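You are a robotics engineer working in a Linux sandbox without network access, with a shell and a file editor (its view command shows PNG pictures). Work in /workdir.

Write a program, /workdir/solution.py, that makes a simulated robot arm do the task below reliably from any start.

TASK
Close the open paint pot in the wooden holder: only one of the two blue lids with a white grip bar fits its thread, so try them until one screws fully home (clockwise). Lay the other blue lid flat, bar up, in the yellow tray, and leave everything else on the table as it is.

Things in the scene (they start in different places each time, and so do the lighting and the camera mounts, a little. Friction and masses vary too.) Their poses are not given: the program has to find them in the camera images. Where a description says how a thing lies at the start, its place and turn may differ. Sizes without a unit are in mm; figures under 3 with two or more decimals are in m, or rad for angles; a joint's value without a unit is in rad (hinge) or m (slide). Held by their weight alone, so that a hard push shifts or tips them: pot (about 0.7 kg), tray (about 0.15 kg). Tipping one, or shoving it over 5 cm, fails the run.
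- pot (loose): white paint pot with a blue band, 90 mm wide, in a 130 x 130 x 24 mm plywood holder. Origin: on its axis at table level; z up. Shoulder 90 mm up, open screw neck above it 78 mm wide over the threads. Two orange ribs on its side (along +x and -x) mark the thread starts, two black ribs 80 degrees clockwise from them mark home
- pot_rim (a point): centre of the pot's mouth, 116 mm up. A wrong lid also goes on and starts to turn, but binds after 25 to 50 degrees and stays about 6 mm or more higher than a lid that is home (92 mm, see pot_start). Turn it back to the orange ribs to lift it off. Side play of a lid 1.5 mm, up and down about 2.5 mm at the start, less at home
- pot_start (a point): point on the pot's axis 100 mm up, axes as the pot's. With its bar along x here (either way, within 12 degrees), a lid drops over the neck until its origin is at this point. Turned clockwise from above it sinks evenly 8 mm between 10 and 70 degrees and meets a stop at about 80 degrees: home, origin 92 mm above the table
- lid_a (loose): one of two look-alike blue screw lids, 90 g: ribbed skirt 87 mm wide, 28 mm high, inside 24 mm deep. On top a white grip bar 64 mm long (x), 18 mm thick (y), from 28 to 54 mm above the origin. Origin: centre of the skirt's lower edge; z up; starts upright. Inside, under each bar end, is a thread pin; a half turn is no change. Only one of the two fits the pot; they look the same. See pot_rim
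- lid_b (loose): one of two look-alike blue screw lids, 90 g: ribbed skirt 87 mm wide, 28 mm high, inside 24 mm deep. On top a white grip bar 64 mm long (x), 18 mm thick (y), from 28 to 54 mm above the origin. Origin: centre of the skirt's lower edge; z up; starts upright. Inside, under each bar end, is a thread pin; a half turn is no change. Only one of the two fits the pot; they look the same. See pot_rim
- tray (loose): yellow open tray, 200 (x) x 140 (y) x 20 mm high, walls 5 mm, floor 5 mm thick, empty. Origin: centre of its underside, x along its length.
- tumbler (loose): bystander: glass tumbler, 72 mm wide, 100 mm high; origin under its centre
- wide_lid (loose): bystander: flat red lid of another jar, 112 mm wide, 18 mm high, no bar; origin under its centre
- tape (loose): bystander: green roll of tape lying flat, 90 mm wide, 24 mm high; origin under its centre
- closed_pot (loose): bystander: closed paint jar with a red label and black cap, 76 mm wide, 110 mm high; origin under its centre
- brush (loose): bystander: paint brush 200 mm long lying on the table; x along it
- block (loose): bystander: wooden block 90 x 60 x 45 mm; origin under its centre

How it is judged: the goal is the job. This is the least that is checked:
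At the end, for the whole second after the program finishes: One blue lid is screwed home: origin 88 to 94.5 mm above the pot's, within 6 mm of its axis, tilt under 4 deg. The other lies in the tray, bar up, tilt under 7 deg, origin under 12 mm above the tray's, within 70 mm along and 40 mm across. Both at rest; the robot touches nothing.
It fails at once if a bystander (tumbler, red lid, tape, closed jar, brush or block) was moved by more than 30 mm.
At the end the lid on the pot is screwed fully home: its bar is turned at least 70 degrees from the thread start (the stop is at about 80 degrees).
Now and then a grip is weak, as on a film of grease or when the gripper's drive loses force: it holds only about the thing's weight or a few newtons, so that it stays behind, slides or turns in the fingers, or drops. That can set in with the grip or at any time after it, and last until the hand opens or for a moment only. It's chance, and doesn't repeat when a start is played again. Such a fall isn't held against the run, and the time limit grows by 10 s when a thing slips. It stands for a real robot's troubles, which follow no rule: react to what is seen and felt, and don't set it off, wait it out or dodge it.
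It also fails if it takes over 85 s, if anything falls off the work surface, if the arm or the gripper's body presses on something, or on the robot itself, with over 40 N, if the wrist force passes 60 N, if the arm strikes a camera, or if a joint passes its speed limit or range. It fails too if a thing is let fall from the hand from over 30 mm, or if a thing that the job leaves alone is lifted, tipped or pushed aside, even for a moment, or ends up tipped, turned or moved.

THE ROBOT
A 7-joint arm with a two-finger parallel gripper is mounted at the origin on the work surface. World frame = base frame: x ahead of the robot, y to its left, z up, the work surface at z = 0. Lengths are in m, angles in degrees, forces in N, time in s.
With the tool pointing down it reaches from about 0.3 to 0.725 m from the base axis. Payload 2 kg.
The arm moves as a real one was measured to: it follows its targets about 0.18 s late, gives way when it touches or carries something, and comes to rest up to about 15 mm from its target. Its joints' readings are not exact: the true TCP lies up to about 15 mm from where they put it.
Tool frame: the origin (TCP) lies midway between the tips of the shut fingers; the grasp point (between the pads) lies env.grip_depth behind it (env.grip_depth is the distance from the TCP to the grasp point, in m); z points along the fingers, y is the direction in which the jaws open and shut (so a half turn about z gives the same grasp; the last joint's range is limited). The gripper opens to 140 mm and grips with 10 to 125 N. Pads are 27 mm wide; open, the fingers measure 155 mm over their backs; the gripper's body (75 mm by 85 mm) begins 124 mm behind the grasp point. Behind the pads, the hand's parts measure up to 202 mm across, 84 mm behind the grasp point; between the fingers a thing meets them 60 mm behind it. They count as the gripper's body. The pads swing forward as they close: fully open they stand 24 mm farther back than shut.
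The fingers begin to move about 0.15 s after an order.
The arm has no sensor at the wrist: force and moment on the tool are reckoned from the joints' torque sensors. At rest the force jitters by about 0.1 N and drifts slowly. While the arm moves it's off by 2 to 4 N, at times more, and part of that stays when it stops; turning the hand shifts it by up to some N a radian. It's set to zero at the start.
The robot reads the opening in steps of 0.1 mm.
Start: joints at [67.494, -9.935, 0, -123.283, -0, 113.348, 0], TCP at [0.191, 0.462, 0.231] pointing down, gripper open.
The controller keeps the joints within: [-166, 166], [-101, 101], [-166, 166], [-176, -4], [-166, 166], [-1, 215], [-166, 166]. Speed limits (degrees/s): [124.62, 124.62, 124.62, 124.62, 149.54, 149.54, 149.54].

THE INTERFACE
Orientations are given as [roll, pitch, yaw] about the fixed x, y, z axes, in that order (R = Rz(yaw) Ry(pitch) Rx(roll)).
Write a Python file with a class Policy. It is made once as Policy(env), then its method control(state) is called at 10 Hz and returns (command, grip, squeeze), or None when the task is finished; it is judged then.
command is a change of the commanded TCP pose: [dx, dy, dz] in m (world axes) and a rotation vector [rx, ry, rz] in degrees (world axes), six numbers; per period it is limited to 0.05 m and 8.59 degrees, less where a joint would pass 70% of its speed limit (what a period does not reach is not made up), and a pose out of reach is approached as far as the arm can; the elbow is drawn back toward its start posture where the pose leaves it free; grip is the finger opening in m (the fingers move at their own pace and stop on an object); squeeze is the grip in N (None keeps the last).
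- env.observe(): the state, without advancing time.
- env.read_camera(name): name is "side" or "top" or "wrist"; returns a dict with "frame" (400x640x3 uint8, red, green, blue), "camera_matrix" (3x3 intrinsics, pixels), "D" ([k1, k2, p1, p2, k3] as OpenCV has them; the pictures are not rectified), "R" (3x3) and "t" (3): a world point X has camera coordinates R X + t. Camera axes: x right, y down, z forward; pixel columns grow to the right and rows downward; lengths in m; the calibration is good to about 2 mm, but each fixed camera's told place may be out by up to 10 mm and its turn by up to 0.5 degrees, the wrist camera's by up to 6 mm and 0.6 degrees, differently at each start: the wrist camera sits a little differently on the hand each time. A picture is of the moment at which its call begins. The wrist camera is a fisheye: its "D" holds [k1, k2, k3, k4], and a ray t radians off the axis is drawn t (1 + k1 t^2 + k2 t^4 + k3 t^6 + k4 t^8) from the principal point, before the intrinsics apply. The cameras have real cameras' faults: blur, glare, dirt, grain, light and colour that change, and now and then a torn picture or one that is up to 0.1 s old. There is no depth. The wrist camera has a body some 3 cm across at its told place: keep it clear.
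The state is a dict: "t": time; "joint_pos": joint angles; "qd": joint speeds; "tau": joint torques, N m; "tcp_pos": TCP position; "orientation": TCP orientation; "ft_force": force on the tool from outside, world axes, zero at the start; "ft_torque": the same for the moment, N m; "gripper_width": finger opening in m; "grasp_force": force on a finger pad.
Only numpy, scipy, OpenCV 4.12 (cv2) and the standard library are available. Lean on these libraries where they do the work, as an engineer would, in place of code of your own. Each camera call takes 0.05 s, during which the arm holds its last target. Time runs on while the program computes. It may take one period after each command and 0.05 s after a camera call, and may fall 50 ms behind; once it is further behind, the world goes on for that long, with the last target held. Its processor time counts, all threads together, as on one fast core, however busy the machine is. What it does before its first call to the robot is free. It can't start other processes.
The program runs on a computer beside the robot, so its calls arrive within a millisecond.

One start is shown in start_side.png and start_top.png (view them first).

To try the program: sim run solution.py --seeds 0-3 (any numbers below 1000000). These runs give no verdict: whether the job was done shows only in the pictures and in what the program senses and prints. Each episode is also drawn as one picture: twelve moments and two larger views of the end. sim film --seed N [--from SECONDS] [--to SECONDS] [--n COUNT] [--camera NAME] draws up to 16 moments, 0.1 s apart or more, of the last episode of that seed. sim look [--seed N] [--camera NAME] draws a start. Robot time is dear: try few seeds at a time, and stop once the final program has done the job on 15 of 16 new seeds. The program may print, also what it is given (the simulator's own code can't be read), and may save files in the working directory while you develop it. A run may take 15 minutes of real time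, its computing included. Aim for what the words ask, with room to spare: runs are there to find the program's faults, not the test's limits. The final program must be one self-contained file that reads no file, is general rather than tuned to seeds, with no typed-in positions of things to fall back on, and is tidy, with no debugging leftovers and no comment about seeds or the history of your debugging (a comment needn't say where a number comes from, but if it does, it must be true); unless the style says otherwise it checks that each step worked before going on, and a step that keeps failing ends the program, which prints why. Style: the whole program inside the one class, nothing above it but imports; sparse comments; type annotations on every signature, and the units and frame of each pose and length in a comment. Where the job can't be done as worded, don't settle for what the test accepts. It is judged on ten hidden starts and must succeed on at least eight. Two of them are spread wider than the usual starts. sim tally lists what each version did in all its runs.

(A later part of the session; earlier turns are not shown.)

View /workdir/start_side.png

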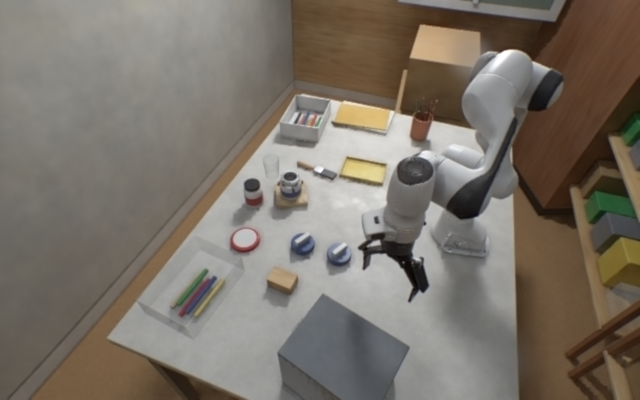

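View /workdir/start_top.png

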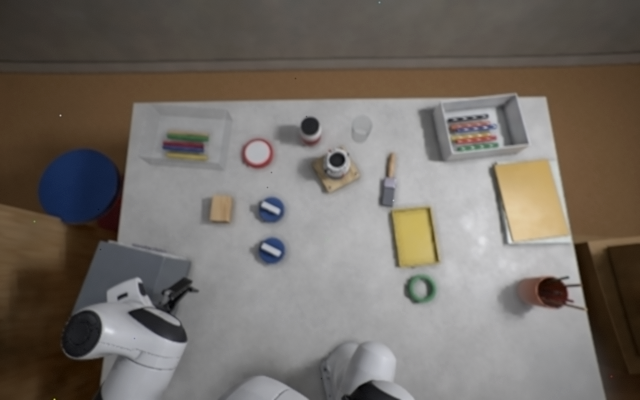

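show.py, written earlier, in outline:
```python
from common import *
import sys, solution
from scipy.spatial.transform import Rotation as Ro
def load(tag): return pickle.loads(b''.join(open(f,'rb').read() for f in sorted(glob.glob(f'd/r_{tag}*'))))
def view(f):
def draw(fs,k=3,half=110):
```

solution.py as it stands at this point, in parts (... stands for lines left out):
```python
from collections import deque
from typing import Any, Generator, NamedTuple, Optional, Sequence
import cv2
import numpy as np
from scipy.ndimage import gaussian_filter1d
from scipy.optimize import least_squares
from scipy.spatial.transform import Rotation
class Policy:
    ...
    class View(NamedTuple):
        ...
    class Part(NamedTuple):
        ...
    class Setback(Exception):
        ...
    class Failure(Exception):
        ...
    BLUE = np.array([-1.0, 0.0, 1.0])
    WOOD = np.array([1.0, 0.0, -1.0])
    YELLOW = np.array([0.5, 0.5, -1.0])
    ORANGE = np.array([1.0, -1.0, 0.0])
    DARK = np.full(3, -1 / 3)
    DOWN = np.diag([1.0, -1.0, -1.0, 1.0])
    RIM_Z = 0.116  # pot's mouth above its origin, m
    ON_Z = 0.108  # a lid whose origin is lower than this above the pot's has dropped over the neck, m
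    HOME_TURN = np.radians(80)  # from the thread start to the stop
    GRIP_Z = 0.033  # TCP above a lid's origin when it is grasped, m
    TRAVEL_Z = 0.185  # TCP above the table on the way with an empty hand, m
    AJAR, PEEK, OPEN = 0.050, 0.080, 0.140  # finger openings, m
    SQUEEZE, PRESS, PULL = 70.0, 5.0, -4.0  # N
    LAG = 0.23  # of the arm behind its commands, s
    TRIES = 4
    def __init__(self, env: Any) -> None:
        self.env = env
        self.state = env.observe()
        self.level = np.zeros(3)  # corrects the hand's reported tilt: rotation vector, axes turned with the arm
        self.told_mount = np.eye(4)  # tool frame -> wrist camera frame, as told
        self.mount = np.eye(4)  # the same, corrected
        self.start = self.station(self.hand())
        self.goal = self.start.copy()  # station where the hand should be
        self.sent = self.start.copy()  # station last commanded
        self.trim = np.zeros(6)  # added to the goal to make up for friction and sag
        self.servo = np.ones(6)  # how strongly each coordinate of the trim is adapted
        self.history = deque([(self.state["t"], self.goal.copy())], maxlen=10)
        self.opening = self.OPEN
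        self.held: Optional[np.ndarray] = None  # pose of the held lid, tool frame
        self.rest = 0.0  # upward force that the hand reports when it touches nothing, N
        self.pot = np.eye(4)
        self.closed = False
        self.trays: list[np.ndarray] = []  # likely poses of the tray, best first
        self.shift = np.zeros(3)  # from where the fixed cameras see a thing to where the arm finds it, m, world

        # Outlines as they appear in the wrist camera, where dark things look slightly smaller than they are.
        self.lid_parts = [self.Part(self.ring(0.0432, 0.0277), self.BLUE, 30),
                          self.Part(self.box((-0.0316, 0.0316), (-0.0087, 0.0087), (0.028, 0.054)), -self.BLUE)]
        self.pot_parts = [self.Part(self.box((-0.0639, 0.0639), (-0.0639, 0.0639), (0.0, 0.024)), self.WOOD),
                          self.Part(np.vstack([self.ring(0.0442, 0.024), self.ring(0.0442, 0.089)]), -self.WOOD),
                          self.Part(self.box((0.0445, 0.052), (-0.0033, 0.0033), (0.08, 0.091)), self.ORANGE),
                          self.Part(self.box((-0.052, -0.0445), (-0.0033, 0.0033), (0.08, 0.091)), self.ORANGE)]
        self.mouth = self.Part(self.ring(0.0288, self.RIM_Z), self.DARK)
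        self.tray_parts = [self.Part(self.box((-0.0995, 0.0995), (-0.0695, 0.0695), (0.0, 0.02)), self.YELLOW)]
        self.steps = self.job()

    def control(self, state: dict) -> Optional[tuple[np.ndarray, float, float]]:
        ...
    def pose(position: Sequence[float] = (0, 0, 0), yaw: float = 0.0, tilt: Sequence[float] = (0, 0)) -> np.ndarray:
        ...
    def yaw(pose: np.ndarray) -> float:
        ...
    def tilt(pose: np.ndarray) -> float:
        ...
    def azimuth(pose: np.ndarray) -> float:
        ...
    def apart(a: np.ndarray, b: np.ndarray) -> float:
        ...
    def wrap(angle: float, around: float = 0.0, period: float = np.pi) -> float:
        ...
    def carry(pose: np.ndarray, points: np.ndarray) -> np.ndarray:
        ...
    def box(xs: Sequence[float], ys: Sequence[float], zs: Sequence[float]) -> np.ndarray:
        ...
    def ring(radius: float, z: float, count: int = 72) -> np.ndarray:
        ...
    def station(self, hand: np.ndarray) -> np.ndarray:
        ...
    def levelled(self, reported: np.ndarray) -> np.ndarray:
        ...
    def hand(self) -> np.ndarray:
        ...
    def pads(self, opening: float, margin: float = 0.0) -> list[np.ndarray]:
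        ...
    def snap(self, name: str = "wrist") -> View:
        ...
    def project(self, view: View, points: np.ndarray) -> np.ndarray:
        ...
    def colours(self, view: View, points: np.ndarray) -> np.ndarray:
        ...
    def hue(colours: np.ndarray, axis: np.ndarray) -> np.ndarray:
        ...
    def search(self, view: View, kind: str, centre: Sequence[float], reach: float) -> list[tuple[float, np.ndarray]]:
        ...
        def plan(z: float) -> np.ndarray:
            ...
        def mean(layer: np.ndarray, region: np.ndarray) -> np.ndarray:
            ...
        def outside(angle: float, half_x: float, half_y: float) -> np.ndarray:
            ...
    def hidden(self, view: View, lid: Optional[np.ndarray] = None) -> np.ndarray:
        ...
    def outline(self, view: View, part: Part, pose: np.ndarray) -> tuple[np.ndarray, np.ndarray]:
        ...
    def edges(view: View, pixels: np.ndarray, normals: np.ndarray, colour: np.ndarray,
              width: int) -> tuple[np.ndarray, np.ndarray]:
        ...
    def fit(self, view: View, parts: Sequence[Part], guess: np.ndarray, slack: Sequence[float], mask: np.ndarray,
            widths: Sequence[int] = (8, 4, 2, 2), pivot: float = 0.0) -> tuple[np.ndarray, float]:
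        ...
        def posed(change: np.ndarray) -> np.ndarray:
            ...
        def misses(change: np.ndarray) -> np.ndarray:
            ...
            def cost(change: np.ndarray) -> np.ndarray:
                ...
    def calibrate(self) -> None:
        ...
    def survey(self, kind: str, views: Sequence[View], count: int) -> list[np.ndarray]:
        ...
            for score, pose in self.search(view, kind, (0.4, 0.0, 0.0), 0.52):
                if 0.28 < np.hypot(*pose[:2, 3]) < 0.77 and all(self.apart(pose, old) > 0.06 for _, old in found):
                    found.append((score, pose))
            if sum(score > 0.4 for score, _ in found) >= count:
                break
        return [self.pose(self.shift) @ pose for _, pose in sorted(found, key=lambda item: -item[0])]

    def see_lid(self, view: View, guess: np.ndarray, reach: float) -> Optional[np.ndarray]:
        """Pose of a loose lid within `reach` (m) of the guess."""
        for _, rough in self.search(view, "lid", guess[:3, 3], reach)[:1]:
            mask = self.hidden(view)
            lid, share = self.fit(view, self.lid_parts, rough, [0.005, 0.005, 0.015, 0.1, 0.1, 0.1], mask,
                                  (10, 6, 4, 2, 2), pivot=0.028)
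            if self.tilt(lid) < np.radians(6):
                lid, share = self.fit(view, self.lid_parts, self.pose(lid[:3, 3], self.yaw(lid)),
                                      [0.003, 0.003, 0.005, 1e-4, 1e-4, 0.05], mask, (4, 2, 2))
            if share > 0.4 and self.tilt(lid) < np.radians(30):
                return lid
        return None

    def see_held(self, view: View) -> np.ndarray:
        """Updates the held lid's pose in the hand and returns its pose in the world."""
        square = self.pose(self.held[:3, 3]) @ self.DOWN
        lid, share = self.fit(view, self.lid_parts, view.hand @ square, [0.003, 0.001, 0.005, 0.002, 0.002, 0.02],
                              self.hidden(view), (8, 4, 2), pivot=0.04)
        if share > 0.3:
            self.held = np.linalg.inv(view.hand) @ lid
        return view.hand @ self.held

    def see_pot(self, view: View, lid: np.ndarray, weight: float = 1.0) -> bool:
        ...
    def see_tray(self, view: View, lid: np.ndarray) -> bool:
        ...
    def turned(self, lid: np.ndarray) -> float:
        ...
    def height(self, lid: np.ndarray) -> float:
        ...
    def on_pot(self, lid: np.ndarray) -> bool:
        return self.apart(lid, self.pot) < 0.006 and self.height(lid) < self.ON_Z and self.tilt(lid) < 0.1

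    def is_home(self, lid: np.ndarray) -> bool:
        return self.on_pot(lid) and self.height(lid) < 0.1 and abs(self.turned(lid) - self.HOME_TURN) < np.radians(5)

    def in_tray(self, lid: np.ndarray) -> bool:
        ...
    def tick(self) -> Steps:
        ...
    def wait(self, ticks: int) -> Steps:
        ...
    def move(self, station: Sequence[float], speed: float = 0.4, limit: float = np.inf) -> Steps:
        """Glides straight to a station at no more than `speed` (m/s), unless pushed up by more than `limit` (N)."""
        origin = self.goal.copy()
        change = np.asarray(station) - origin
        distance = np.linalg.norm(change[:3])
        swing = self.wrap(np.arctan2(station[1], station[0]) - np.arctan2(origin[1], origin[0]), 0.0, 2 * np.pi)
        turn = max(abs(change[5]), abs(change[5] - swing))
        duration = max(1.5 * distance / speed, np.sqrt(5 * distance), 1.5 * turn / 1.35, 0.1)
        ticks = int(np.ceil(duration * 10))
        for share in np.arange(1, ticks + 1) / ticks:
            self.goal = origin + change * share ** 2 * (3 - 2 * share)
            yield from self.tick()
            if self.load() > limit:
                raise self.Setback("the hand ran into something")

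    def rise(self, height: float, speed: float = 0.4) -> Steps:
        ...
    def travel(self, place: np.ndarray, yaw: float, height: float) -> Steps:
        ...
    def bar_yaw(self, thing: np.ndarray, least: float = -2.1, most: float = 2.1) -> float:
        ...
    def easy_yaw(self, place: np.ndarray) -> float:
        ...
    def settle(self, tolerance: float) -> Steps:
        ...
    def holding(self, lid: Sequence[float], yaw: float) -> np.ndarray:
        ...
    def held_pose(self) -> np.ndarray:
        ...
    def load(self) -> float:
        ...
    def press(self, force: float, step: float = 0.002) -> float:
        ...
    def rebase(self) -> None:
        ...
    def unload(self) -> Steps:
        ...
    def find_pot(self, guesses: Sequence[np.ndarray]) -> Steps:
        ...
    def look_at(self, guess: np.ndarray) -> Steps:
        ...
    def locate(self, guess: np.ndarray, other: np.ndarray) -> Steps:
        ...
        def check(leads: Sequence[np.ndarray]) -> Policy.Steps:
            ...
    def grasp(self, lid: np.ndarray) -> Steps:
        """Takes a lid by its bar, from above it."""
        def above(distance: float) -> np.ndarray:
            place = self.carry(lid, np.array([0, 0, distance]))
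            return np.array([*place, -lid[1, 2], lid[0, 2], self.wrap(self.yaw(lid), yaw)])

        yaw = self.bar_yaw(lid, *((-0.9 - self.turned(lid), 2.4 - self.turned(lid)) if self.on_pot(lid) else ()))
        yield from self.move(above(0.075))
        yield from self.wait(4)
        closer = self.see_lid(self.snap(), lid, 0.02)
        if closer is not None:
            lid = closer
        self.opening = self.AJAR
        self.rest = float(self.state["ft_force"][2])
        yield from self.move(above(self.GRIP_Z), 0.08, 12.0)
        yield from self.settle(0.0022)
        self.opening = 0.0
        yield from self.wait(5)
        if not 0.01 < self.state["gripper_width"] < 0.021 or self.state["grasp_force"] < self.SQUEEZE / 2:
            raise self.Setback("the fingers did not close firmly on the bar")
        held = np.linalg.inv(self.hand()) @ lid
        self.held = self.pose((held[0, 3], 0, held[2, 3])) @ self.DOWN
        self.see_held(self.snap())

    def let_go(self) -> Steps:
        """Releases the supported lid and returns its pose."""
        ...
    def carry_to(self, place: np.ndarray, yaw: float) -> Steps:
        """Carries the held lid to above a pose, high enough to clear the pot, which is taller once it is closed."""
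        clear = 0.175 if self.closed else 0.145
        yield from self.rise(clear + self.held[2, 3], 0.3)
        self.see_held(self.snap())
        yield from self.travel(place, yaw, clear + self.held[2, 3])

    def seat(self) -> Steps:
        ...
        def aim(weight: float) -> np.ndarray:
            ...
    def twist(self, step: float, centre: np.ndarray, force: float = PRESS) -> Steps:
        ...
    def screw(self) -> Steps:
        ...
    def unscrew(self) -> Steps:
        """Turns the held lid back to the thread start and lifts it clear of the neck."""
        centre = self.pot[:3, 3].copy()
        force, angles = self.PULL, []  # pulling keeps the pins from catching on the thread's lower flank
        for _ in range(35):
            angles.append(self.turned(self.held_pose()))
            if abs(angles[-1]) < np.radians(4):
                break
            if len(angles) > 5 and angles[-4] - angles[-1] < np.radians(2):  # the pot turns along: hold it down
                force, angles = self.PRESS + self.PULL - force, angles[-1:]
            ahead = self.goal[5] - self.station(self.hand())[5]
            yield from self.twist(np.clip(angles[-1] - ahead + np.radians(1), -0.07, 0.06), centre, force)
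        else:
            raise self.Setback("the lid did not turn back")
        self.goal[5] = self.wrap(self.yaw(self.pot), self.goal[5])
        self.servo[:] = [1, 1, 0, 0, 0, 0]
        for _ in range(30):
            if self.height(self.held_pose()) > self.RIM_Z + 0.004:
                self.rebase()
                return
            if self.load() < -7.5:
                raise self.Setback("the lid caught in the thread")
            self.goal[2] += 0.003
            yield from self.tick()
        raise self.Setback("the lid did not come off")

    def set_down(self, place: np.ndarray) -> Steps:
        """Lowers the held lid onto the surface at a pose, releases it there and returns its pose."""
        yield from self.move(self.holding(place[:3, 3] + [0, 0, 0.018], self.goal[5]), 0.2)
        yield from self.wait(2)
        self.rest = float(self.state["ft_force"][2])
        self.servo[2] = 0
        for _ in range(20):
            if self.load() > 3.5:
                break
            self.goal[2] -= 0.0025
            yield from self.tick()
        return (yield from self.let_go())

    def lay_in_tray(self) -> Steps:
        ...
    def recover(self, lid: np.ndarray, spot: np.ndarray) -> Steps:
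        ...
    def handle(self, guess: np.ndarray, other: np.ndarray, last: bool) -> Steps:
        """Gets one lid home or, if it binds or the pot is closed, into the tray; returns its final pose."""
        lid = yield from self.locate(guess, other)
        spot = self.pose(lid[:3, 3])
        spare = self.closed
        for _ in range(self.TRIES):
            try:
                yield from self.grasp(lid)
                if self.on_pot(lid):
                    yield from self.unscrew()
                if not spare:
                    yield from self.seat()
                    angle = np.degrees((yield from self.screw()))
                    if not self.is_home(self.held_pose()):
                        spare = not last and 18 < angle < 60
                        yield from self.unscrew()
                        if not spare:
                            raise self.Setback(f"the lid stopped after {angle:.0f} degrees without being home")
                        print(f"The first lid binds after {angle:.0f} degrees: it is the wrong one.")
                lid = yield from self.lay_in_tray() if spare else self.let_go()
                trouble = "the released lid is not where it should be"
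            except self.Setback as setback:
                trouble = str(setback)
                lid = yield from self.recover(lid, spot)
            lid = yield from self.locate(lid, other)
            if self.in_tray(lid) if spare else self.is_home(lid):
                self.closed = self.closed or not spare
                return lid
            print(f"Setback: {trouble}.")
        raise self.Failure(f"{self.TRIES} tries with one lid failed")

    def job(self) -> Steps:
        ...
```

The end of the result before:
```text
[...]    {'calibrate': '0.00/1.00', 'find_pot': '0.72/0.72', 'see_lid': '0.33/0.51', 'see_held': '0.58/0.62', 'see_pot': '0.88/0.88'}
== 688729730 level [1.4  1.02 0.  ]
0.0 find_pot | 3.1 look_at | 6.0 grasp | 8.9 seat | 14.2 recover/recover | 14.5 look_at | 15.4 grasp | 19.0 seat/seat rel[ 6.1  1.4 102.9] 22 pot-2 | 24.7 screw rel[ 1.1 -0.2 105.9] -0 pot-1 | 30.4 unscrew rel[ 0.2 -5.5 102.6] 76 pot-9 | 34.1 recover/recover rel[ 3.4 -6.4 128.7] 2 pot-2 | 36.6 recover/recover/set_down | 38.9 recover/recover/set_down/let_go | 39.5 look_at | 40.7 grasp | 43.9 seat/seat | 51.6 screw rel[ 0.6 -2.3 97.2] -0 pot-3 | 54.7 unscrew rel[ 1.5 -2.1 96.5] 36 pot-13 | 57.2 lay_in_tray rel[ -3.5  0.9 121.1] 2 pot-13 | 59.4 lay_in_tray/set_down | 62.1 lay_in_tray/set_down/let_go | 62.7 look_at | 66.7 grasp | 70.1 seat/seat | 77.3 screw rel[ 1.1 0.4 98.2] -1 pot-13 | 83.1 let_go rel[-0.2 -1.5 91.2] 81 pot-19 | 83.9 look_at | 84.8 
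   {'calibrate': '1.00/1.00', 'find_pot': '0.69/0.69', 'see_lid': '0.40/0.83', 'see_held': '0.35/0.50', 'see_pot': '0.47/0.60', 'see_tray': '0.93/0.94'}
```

```bash
cd /workdir; python3 show.py 133002058 f 23.3 27; cp m.png a.png; python3 show.py 902221351 f 13 37; cp m.png b.png; python3 show.py 688729730 f 14.5 19.1; cp m.png c.png; python3 -c "
import cv2,numpy as np
a,b,c=[cv2.imread(x+'.png') for x in 'abc']
cv2.imwrite('m.png',cv2.resize(np.vstack([a[:660],b[:1320],c[:660]]),None,fx=.75,fy=.75,interpolation=cv2.INTER_AREA))"; python3 show.py 902221351 t 13.8 17.5 2| cut -c1-130
```

View /workdir/m.png

```text
24.15 see_lid   0.76 [654.7 -14.1 101.5] [  8.2   4.5 126.9]
24.15 see_pot   0.68 [654.3 -14.    5.3] [  0.2   0.1 153.7]
25.00 see_lid   0.77 [655.4 -15.2 100.5] [  7.7   4.5 126.5]
26.75 see_held  0.55 [ 0.9 -0.3 34.5] [ 0.   0.  -0.7]
13.95 see_lid   0.50 [638.7 -29.6 121.9] [  2.8  17.3 139.3]
13.95 see_pot   0.88 [638.5 -30.6   4.4] [0.1 0.2 1.8]
14.80 see_lid   0.33 [636.6   1.4 139.3] [ 15.5  -5.1 144.8]
21.70 see_lid   0.51 [662.6 135.4  31.2] [-3.4  2.1 70.1]
21.70 see_lid   0.46 [660.9 137.   33.5] [-0.   0.  70.2]
24.55 see_lid   0.40 [665.7 124.8  33.8] [-12.1  18.4 110.5]
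28.70 see_lid   0.57 [635.9 148.3  37.8] [ -0.7  -1.6 130.1]
28.70 see_lid   0.56 [635.5 147.4  38.9] [ -0.   -0.  130.1]
30.35 see_lid   0.41 [635.7 152.2  31. ] [ 0.6 -6.1 58.3]
36.40 see_lid   0.51 [636.9 147.7  38.1] [-0.3 -0.7  0.3]
36.40 see_lid   0.51 [636.9 147.3  38.4] [-0.  -0.   0.5]
15.43 see_lid   0.40 [524.5 -87.3 116.8] [  5.8  15.1 156.3]
15.43 see_pot   0.65 [521.8 -87.1   3.6] [-0.1 -0.  -1.8]
16.28 see_lid   0.55 [529.  -83.1 112.1] [  3.9  13.6 155.7]
19.03 see_held  0.48 [-1.5 -0.6 41.3] [-0.  0. -0.]
13.85 handle/locate/ z211.4 e[-3.1 -0.2 -1. ] [0.4 -0.7 0. ] F[-4.  1.8 -0.8] t7 0.08 w80.0 g0
14.10 handle/grasp/m z215.0 e[-2.1 -7.1 12.1] [8.6 -1.7 6.8] F[-3.3 1.1 -0.3] t7 0.36 w80.0 g0
14.30 handle/grasp/m z208.5 e[-1.9 -19.8 15.1] [12.4 -1.9 9.8] F[-3. -0.3 1.8] t7 0.26 w80.0 g0
14.50 handle/grasp/w z193.1 e[-4.8 -1.3 -0.2] [3. 0. 4.5] F[-4.7 3.5 -0.7] t7 0.01 w80.0 g0
14.70 handle/grasp/w z185.6 e[-0.6 12.6 -7.8] [-0.1 0.1 2.7] F[-5.2 4.3 -0.5] t7 0.09 w80.0 g0
14.95 handle/grasp/m z193.3 e[5.6 0.3 6.2] [-0.6 -0.1 1. ] F[-3.6 3.3 1. ] t7 -0.05 w80.0 g0
15.15 handle/grasp/m z193.5 e[6.2 1.6 20.1] [-0.7 -0.  0.6] F[-3.  3.7 0.9] t7 0.07 w50.3 g0
15.35 handle/grasp/m z185.9 e[2.4 4.3 26.3] [-0.7 0.5 0.3] F[-2.3 3.2 1.1] t7 0.16 w50.0 g0
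15.55 handle/grasp/m z171.2 e[2.1 1.5 17.8] [-0.6 0.4 0.1] F[-3.2 2.6 0.6] t7 0.13 w50.0 g0
15.75 handle/grasp/s z167.0 e[7.3 2.6 13.6] [-0.2 -0.5 0.3] F[-4.2 6.  7. ] t7 0.25 w50.0 g3
15.95 handle/grasp/s z166.3 e[7.9 3.1 12.9] [-0.2 -0.8 0.2] F[-2.9 5.  7.6] t7 0.22 w50.1 g3
16.15 handle/grasp/s z166.1 e[7.5 3. 12.8] [-0.1 -1.  0.1] F[-1.6 5.6 8.4] t7 0.22 w50.1 g4
16.35 handle/grasp/s z166.1 e[7.2 2.8 12.7] [0. -1.1 0.1] F[-0.2 6.  8.7] t7 0.13 w50.1 g5
16.55 handle/grasp/s z165.9 e[5.8 2. 12.5] [0. -1.1 0.1] F[0.7 6.2 9.2] t7 0.06 w50.1 g4
16.75 handle/grasp/s z165.8 e[2.9 0.5 12.4] [0. -0.9 -0. ] F[1.4 6. 9.7] t7 0.02 w50.1 g5
16.95 handle/grasp/w z165.7 e[0.8 -0.3 12.3] [0. -0.8 -0.1] F[1.7 5.1 10.9] t7 0.12 w50.1 g5
17.15 handle/grasp/w z165.8 e[1.3 0.2 12.4] [0.1 -0.9 -0. ] F[2.1 7. 9. ] t7 0.10 w40.2 g4
17.35 handle/grasp/w z165.3 e[-1.1 0.4 12. ] [0.1 -0.7 0. ] F[-1.7 8.5 25.1] t7 0.08 w8.7 g64
```

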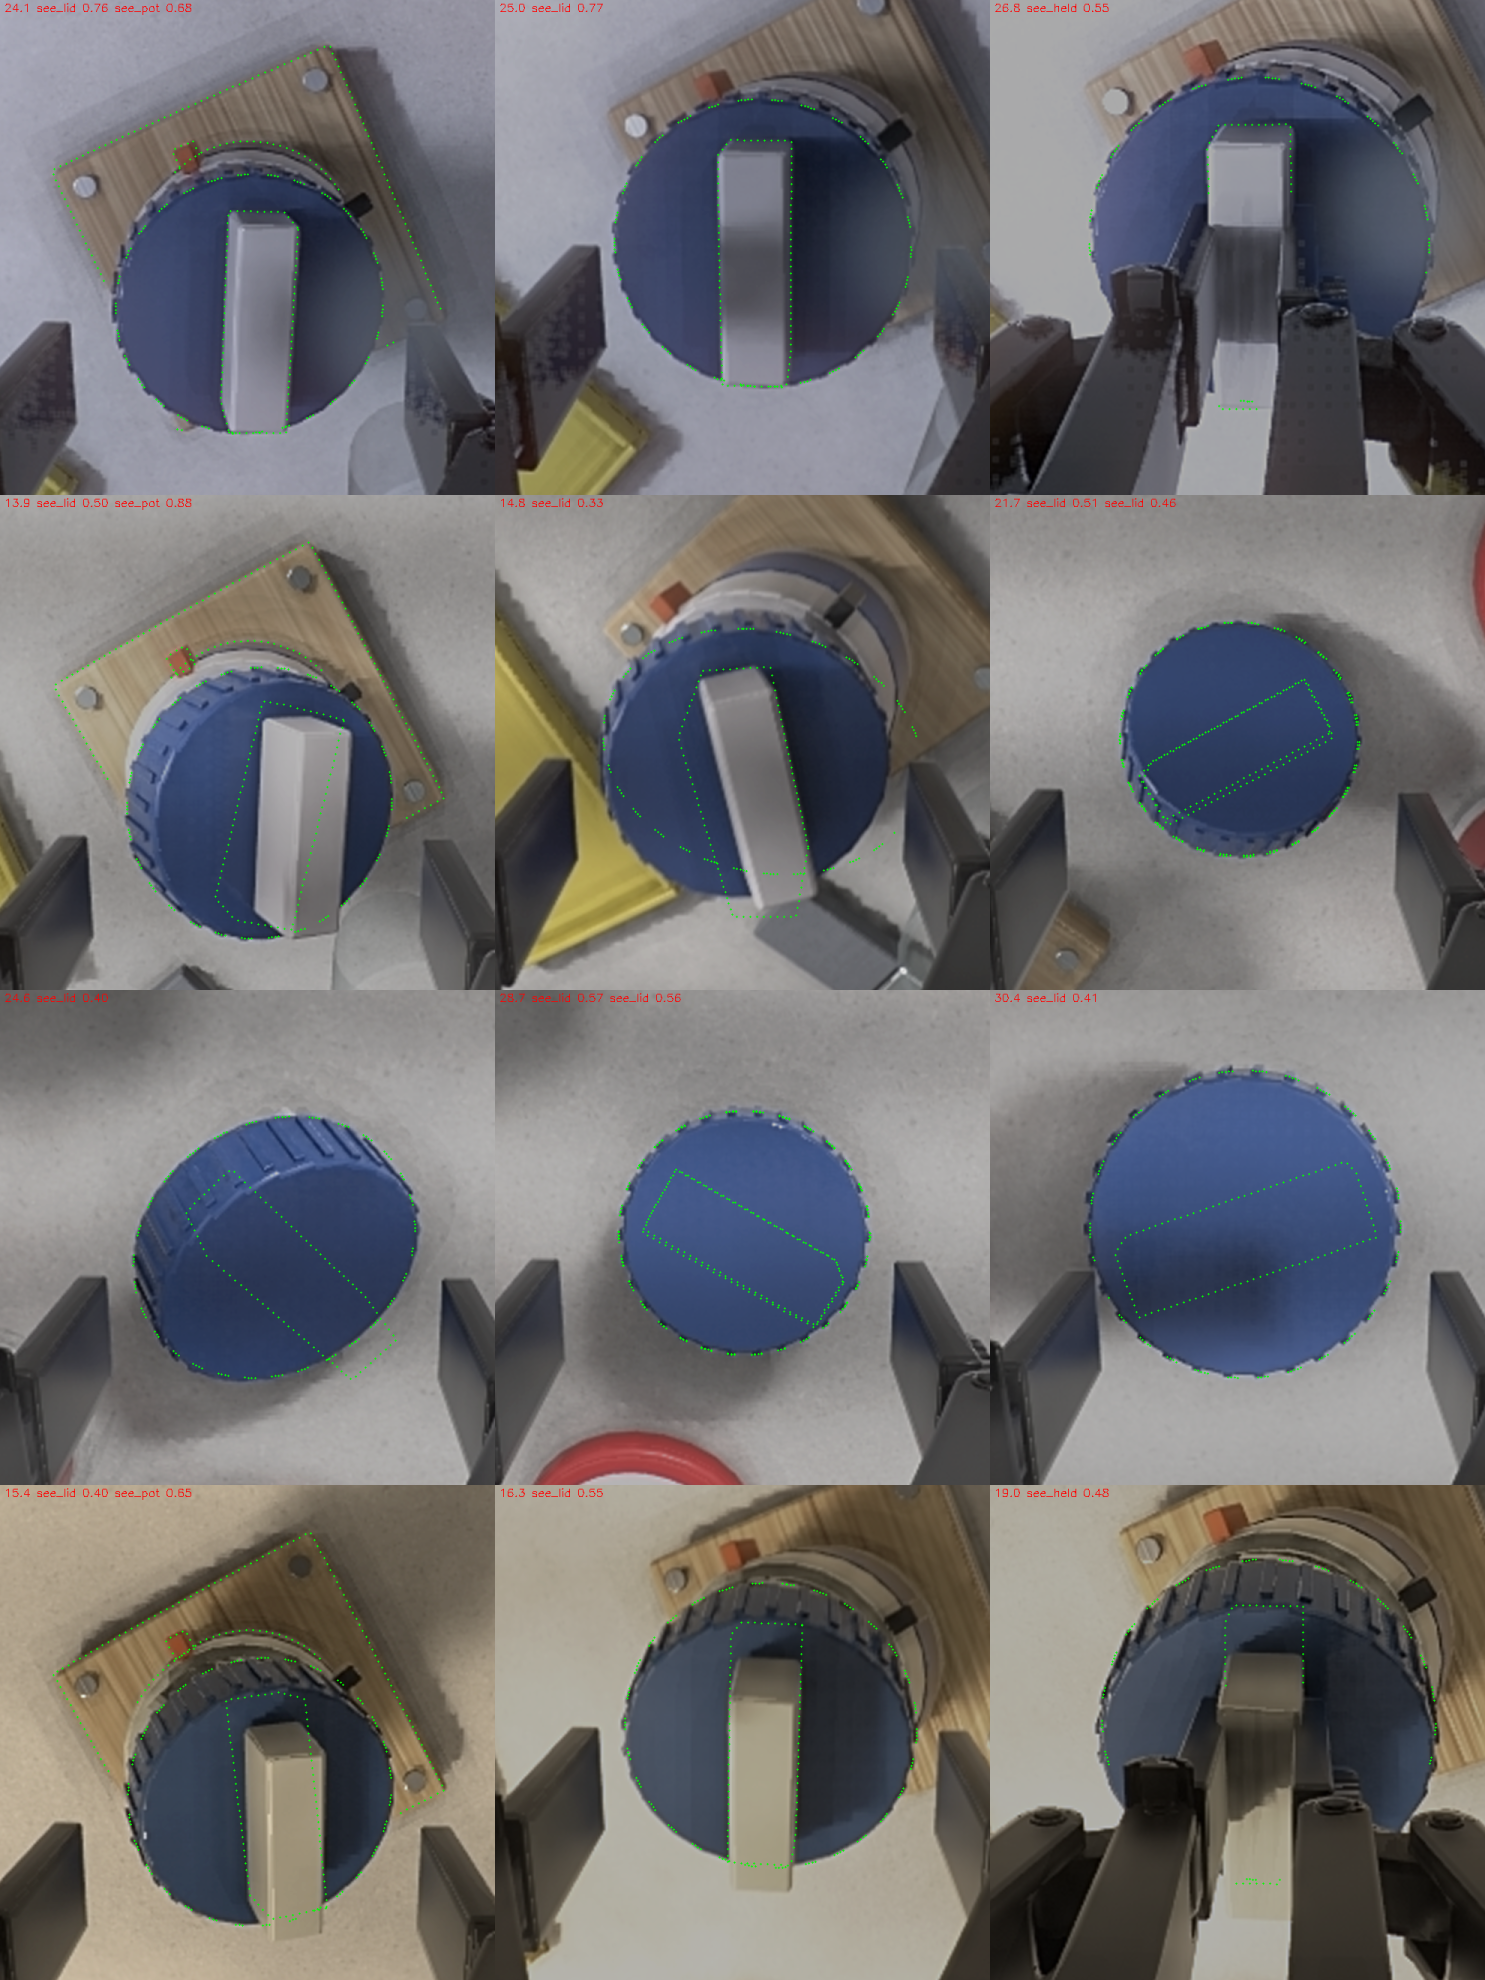

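```bash
cd /workdir; python3 - <<'E'
s=open('solution.py').read()
def rep(a,b):
    global s
    assert s.count(a)==1,a
    s=s.replace(a,b)
def cut(a,b,new):
    global s
    i=s.index(a); j=s.index(b,i) if b else len(s); s=s[:i]+new+s[j:]
rep('''        self.pot_parts = [''','''        self.skirt = self.Part(np.vstack([self.ring(0.0436, 0.001), self.ring(0.0432, 0.0277)]), self.BLUE, 30)
        self.pot_parts = [''')
cut("    def see_lid(","    def see_held(",'''    def bar_contrast(self, view: View, lids: Sequence[np.ndarray]) -> np.ndarray:
        """For each lid pose, 1 if its bar looks white and its top blue, down to 0 or less if not."""
        bar = self.box(np.linspace(-0.028, 0.028, 8), (-0.006, 0.0, 0.006), (0.054,))
        top = self.box(np.linspace(-0.016, 0.016, 6), (-0.034, -0.026, 0.026, 0.034), (0.028,))
        colours = self.colours(view, np.array([self.carry(lid, np.vstack([bar, top])) for lid in lids]))
        blue = np.clip((self.hue(colours, self.BLUE) - 0.06) / 0.15, 0, 1)
        return blue[:, len(bar):].mean(axis=1) - blue[:, :len(bar)].mean(axis=1)

    def see_lid(self, view: View, guess: np.ndarray, reach: float) -> Optional[np.ndarray]:
        """Pose of a loose lid, bar up and level or leaning, within `reach` (m) of the guess."""
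        found = self.search(view, "lid", guess[:3, 3], reach)
        if not found:
            return None
        rough, mask = found[0][1], self.hidden(view)
        middle = self.pose((0, 0, 0.014))
        leans = [self.pose(yaw=yaw, tilt=tilt[:2]) for yaw in np.radians(np.arange(0, 180, 15))
                 for tilt in np.vstack([self.ring(0.2, 0, 8), self.ring(0.42, 0, 12)])]
        starts = [rough @ middle @ lean @ np.linalg.inv(middle) for lean in leans]
        starts = [rough] + [starts[k] for k in np.argsort(-self.bar_contrast(view, starts))[:6]]
        fits = []
        for start in starts:
            fits.append(self.fit(view, [self.skirt, self.lid_parts[1]], start, [0.005, 0.005, 0.015, 0.15, 0.15, 0.15],
                                 mask, (10, 6, 4, 2, 2), pivot=0.014))
            lid, share = fits[-1]
            if self.tilt(lid) < np.radians(6):
                fits[-1] = self.fit(view, self.lid_parts, self.pose(lid[:3, 3], self.yaw(lid)),
                                    [0.003, 0.003, 0.005, 1e-4, 1e-4, 0.05], mask, (4, 2, 2))
            if fits[-1][1] > 0.62:
                break
        fits = [(lid, share) for lid, share in fits
                if share > 0.4 and self.tilt(lid) < np.radians(35) and self.bar_contrast(view, [lid])[0] > 0.35]
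        return max(fits, key=lambda fit: fit[1])[0] if fits else None

''')
rep("            lid, share = fits[-1]\n","            lid = fits[-1][0]\n")
rep("self.apart(lid, self.pot) < 0.006 and self.height(lid) < self.ON_Z and self.tilt(lid) < 0.1","self.apart(lid, self.pot) < 0.01 and self.height(lid) < self.ON_Z and self.tilt(lid) < 0.26")
rep("        return self.on_pot(lid) and self.height(lid) < 0.1 and abs(self.turned(lid) - self.HOME_TURN) < np.radians(5)",
"""        return (self.on_pot(lid) and self.height(lid) < 0.1 and self.tilt(lid) < 0.07
                and abs(self.turned(lid) - self.HOME_TURN) < np.radians(5))""")
rep('''        """Turns the held lid back to the thread start and lifts it clear of the neck."""
        centre = self.pot[:3, 3].copy()
''','''        """Turns the held lid back to the thread start and lifts it clear of the neck."""
        centre = self.pot[:3, 3].copy()
        if self.goal[3:5].any():
            yield from self.move([*self.holding(centre, self.goal[5])[:2], self.goal[2], 0, 0, self.goal[5]])
''')
cut("        self.servo[:] = [1, 1, 0, 0, 0, 0]","    def set_down(",'''        yield from self.lift_off()

    def lift_off(self) -> Steps:
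        """Lifts the held lid slowly off the neck, and puts it back if the pot comes along."""
        low = self.station(self.hand())[2]
        self.servo[:] = [1, 1, 0, 0, 0, 0]
        for _ in range(30):
            lid = self.held_pose()
            if self.height(lid) - 0.044 * self.tilt(lid) > self.RIM_Z + 0.004:
                self.rebase()
                return
            if self.load() < -8:
                break
            self.goal[2] += 0.003
            yield from self.tick()
        yield from self.move([*self.goal[:2], low - self.trim[2], *self.goal[3:]], 0.05)
        yield from self.wait(3)
        yield from self.let_go()
        raise self.Setback("the lid caught in the thread")

''')
rep('''        """Takes a lid by its bar, from above it."""''','''        """Takes a lid by its bar, from above it; returns the lid's pose as last seen."""''')
rep('''        yield from self.move(above(0.075))
        yield from self.wait(4)
''','''        yield from self.move(above(0.075))
        yield from self.wait(4 if self.tilt(lid) < 0.05 else 8)
''')
rep('''        self.see_held(self.snap())

    def let_go''','''        self.see_held(self.snap())
        return lid

    def let_go''')
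rep("turn = max(abs(change[5]), abs(change[5] - swing))","turn = max(abs(change[5]), abs(change[5] - swing), 3 * np.linalg.norm(change[3:5]))")
rep('''                yield from self.grasp(lid)
                if self.on_pot(lid):
                    yield from self.unscrew()
                if not spare:
''','''                lid = yield from self.grasp(lid)
                if self.on_pot(lid):
                    yield from self.unscrew()
                elif self.apart(lid, self.pot) < 0.04:
                    yield from self.lift_off()
                if not spare:
                    if self.tilt(lid) > 0.26:
                        raise self.Setback("the lid lay too crooked to be gripped squarely")
''')
open('solution.py','w').write(s)
E
cat > v13.py <<'E'
from show import *
import time
class E:
    def observe(s): return dict(t=0,tcp_pos=[.3,.3,.3],orientation=[180,0,0])
q=P(E()); o=[]
import glob
tags=sorted({f[4:13] for f in glob.glob('d/r_*.00')})
for tag in tags:
    log,fits=load(tag); seen=set(); line=[]
    for f in fits:
        if f['who']!='see_lid' or f['t'] in seen: continue
        seen.add(f['t']); q.state=dict(gripper_width=f['w']); v=view(f); t=time.process_time()
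        l=q.see_lid(v,f['guess'],.04); t=time.process_time()-t
        line.append('None' if l is None else '%.0f/%.2f/%.0f'%(np.degrees(q.tilt(l)),q.bar_contrast(v,[l])[0],l[2,3]*1e3))
        if l is not None and q.tilt(l)>.05: g=dict(f,pose=l,parts=[q.skirt,q.lid_parts[1]]); o.append(draw([g],2,110))
    print(tag,' '.join(line),'%.2f'%t)
save(grid(o,3))
E
python3 v13.py
```

View /workdir/m.png

```text
133002058 0/0.92/3 0/0.91/2 0/0.95/3 0/1.00/4 7/1.00/1 9/0.86/100 9/0.94/101 0/0.99/3 0/0.99/2 0/0.98/95 0/1.00/1 7/0.97/-3 0/0.97/6 0.11
506178361 0/0.99/2 0/1.00/2 10/0.95/9 0/1.00/2 0/1.00/2 0/0.99/96 0.09
520142426 0/1.00/0 0/1.00/2 0/1.00/95 0/1.00/2 0/1.00/1 0/0.98/5 0.14
520692903 0/0.99/2 0/1.00/2 13/0.65/5 0/1.00/2 0/1.00/2 0/1.00/95 0.46
532726752 7/1.00/-2 7/0.99/-1 0/0.81/5 0/1.00/1 0/1.00/1 0/1.00/95 0.12
569566976 0/1.00/2 0/1.00/3 0/1.00/95 7/1.00/-3 0/1.00/1 0/1.00/6 0.09
688729730 0/1.00/2 14/0.91/-2 21/1.00/108 21/1.00/115 0/1.00/3 0/1.00/2 0/0.92/10 0/1.00/2 0/1.00/2 0/1.00/95 0.10
692445389 0/1.00/3 0/1.00/2 0/1.00/94 0/1.00/2 0/1.00/2 0/1.00/6 0.15
703111685 0/1.00/3 0/1.00/3 0/1.00/95 0/1.00/2 0/1.00/2 0/1.00/2 0/1.00/2 0/1.00/4 0.15
795366580 8/0.98/3 0/1.00/3 0/1.00/1 0/1.00/2 6/1.00/-2 0/1.00/102 0/1.00/101 0/1.00/7 0/1.00/2 0/1.00/0 7/0.97/97 0.10
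817416813 0/1.00/-1 0/1.00/-0 0/1.00/94 0/1.00/1 0/1.00/1 0/1.00/7 0.15
837021755 0/1.00/1 0/1.00/1 9/0.88/5 6/1.00/-3 0/0.99/2 0/1.00/94 0.09
902221351 0/1.00/2 0/1.00/1 27/1.00/113 21/0.95/133 None None None None None 0.27
```

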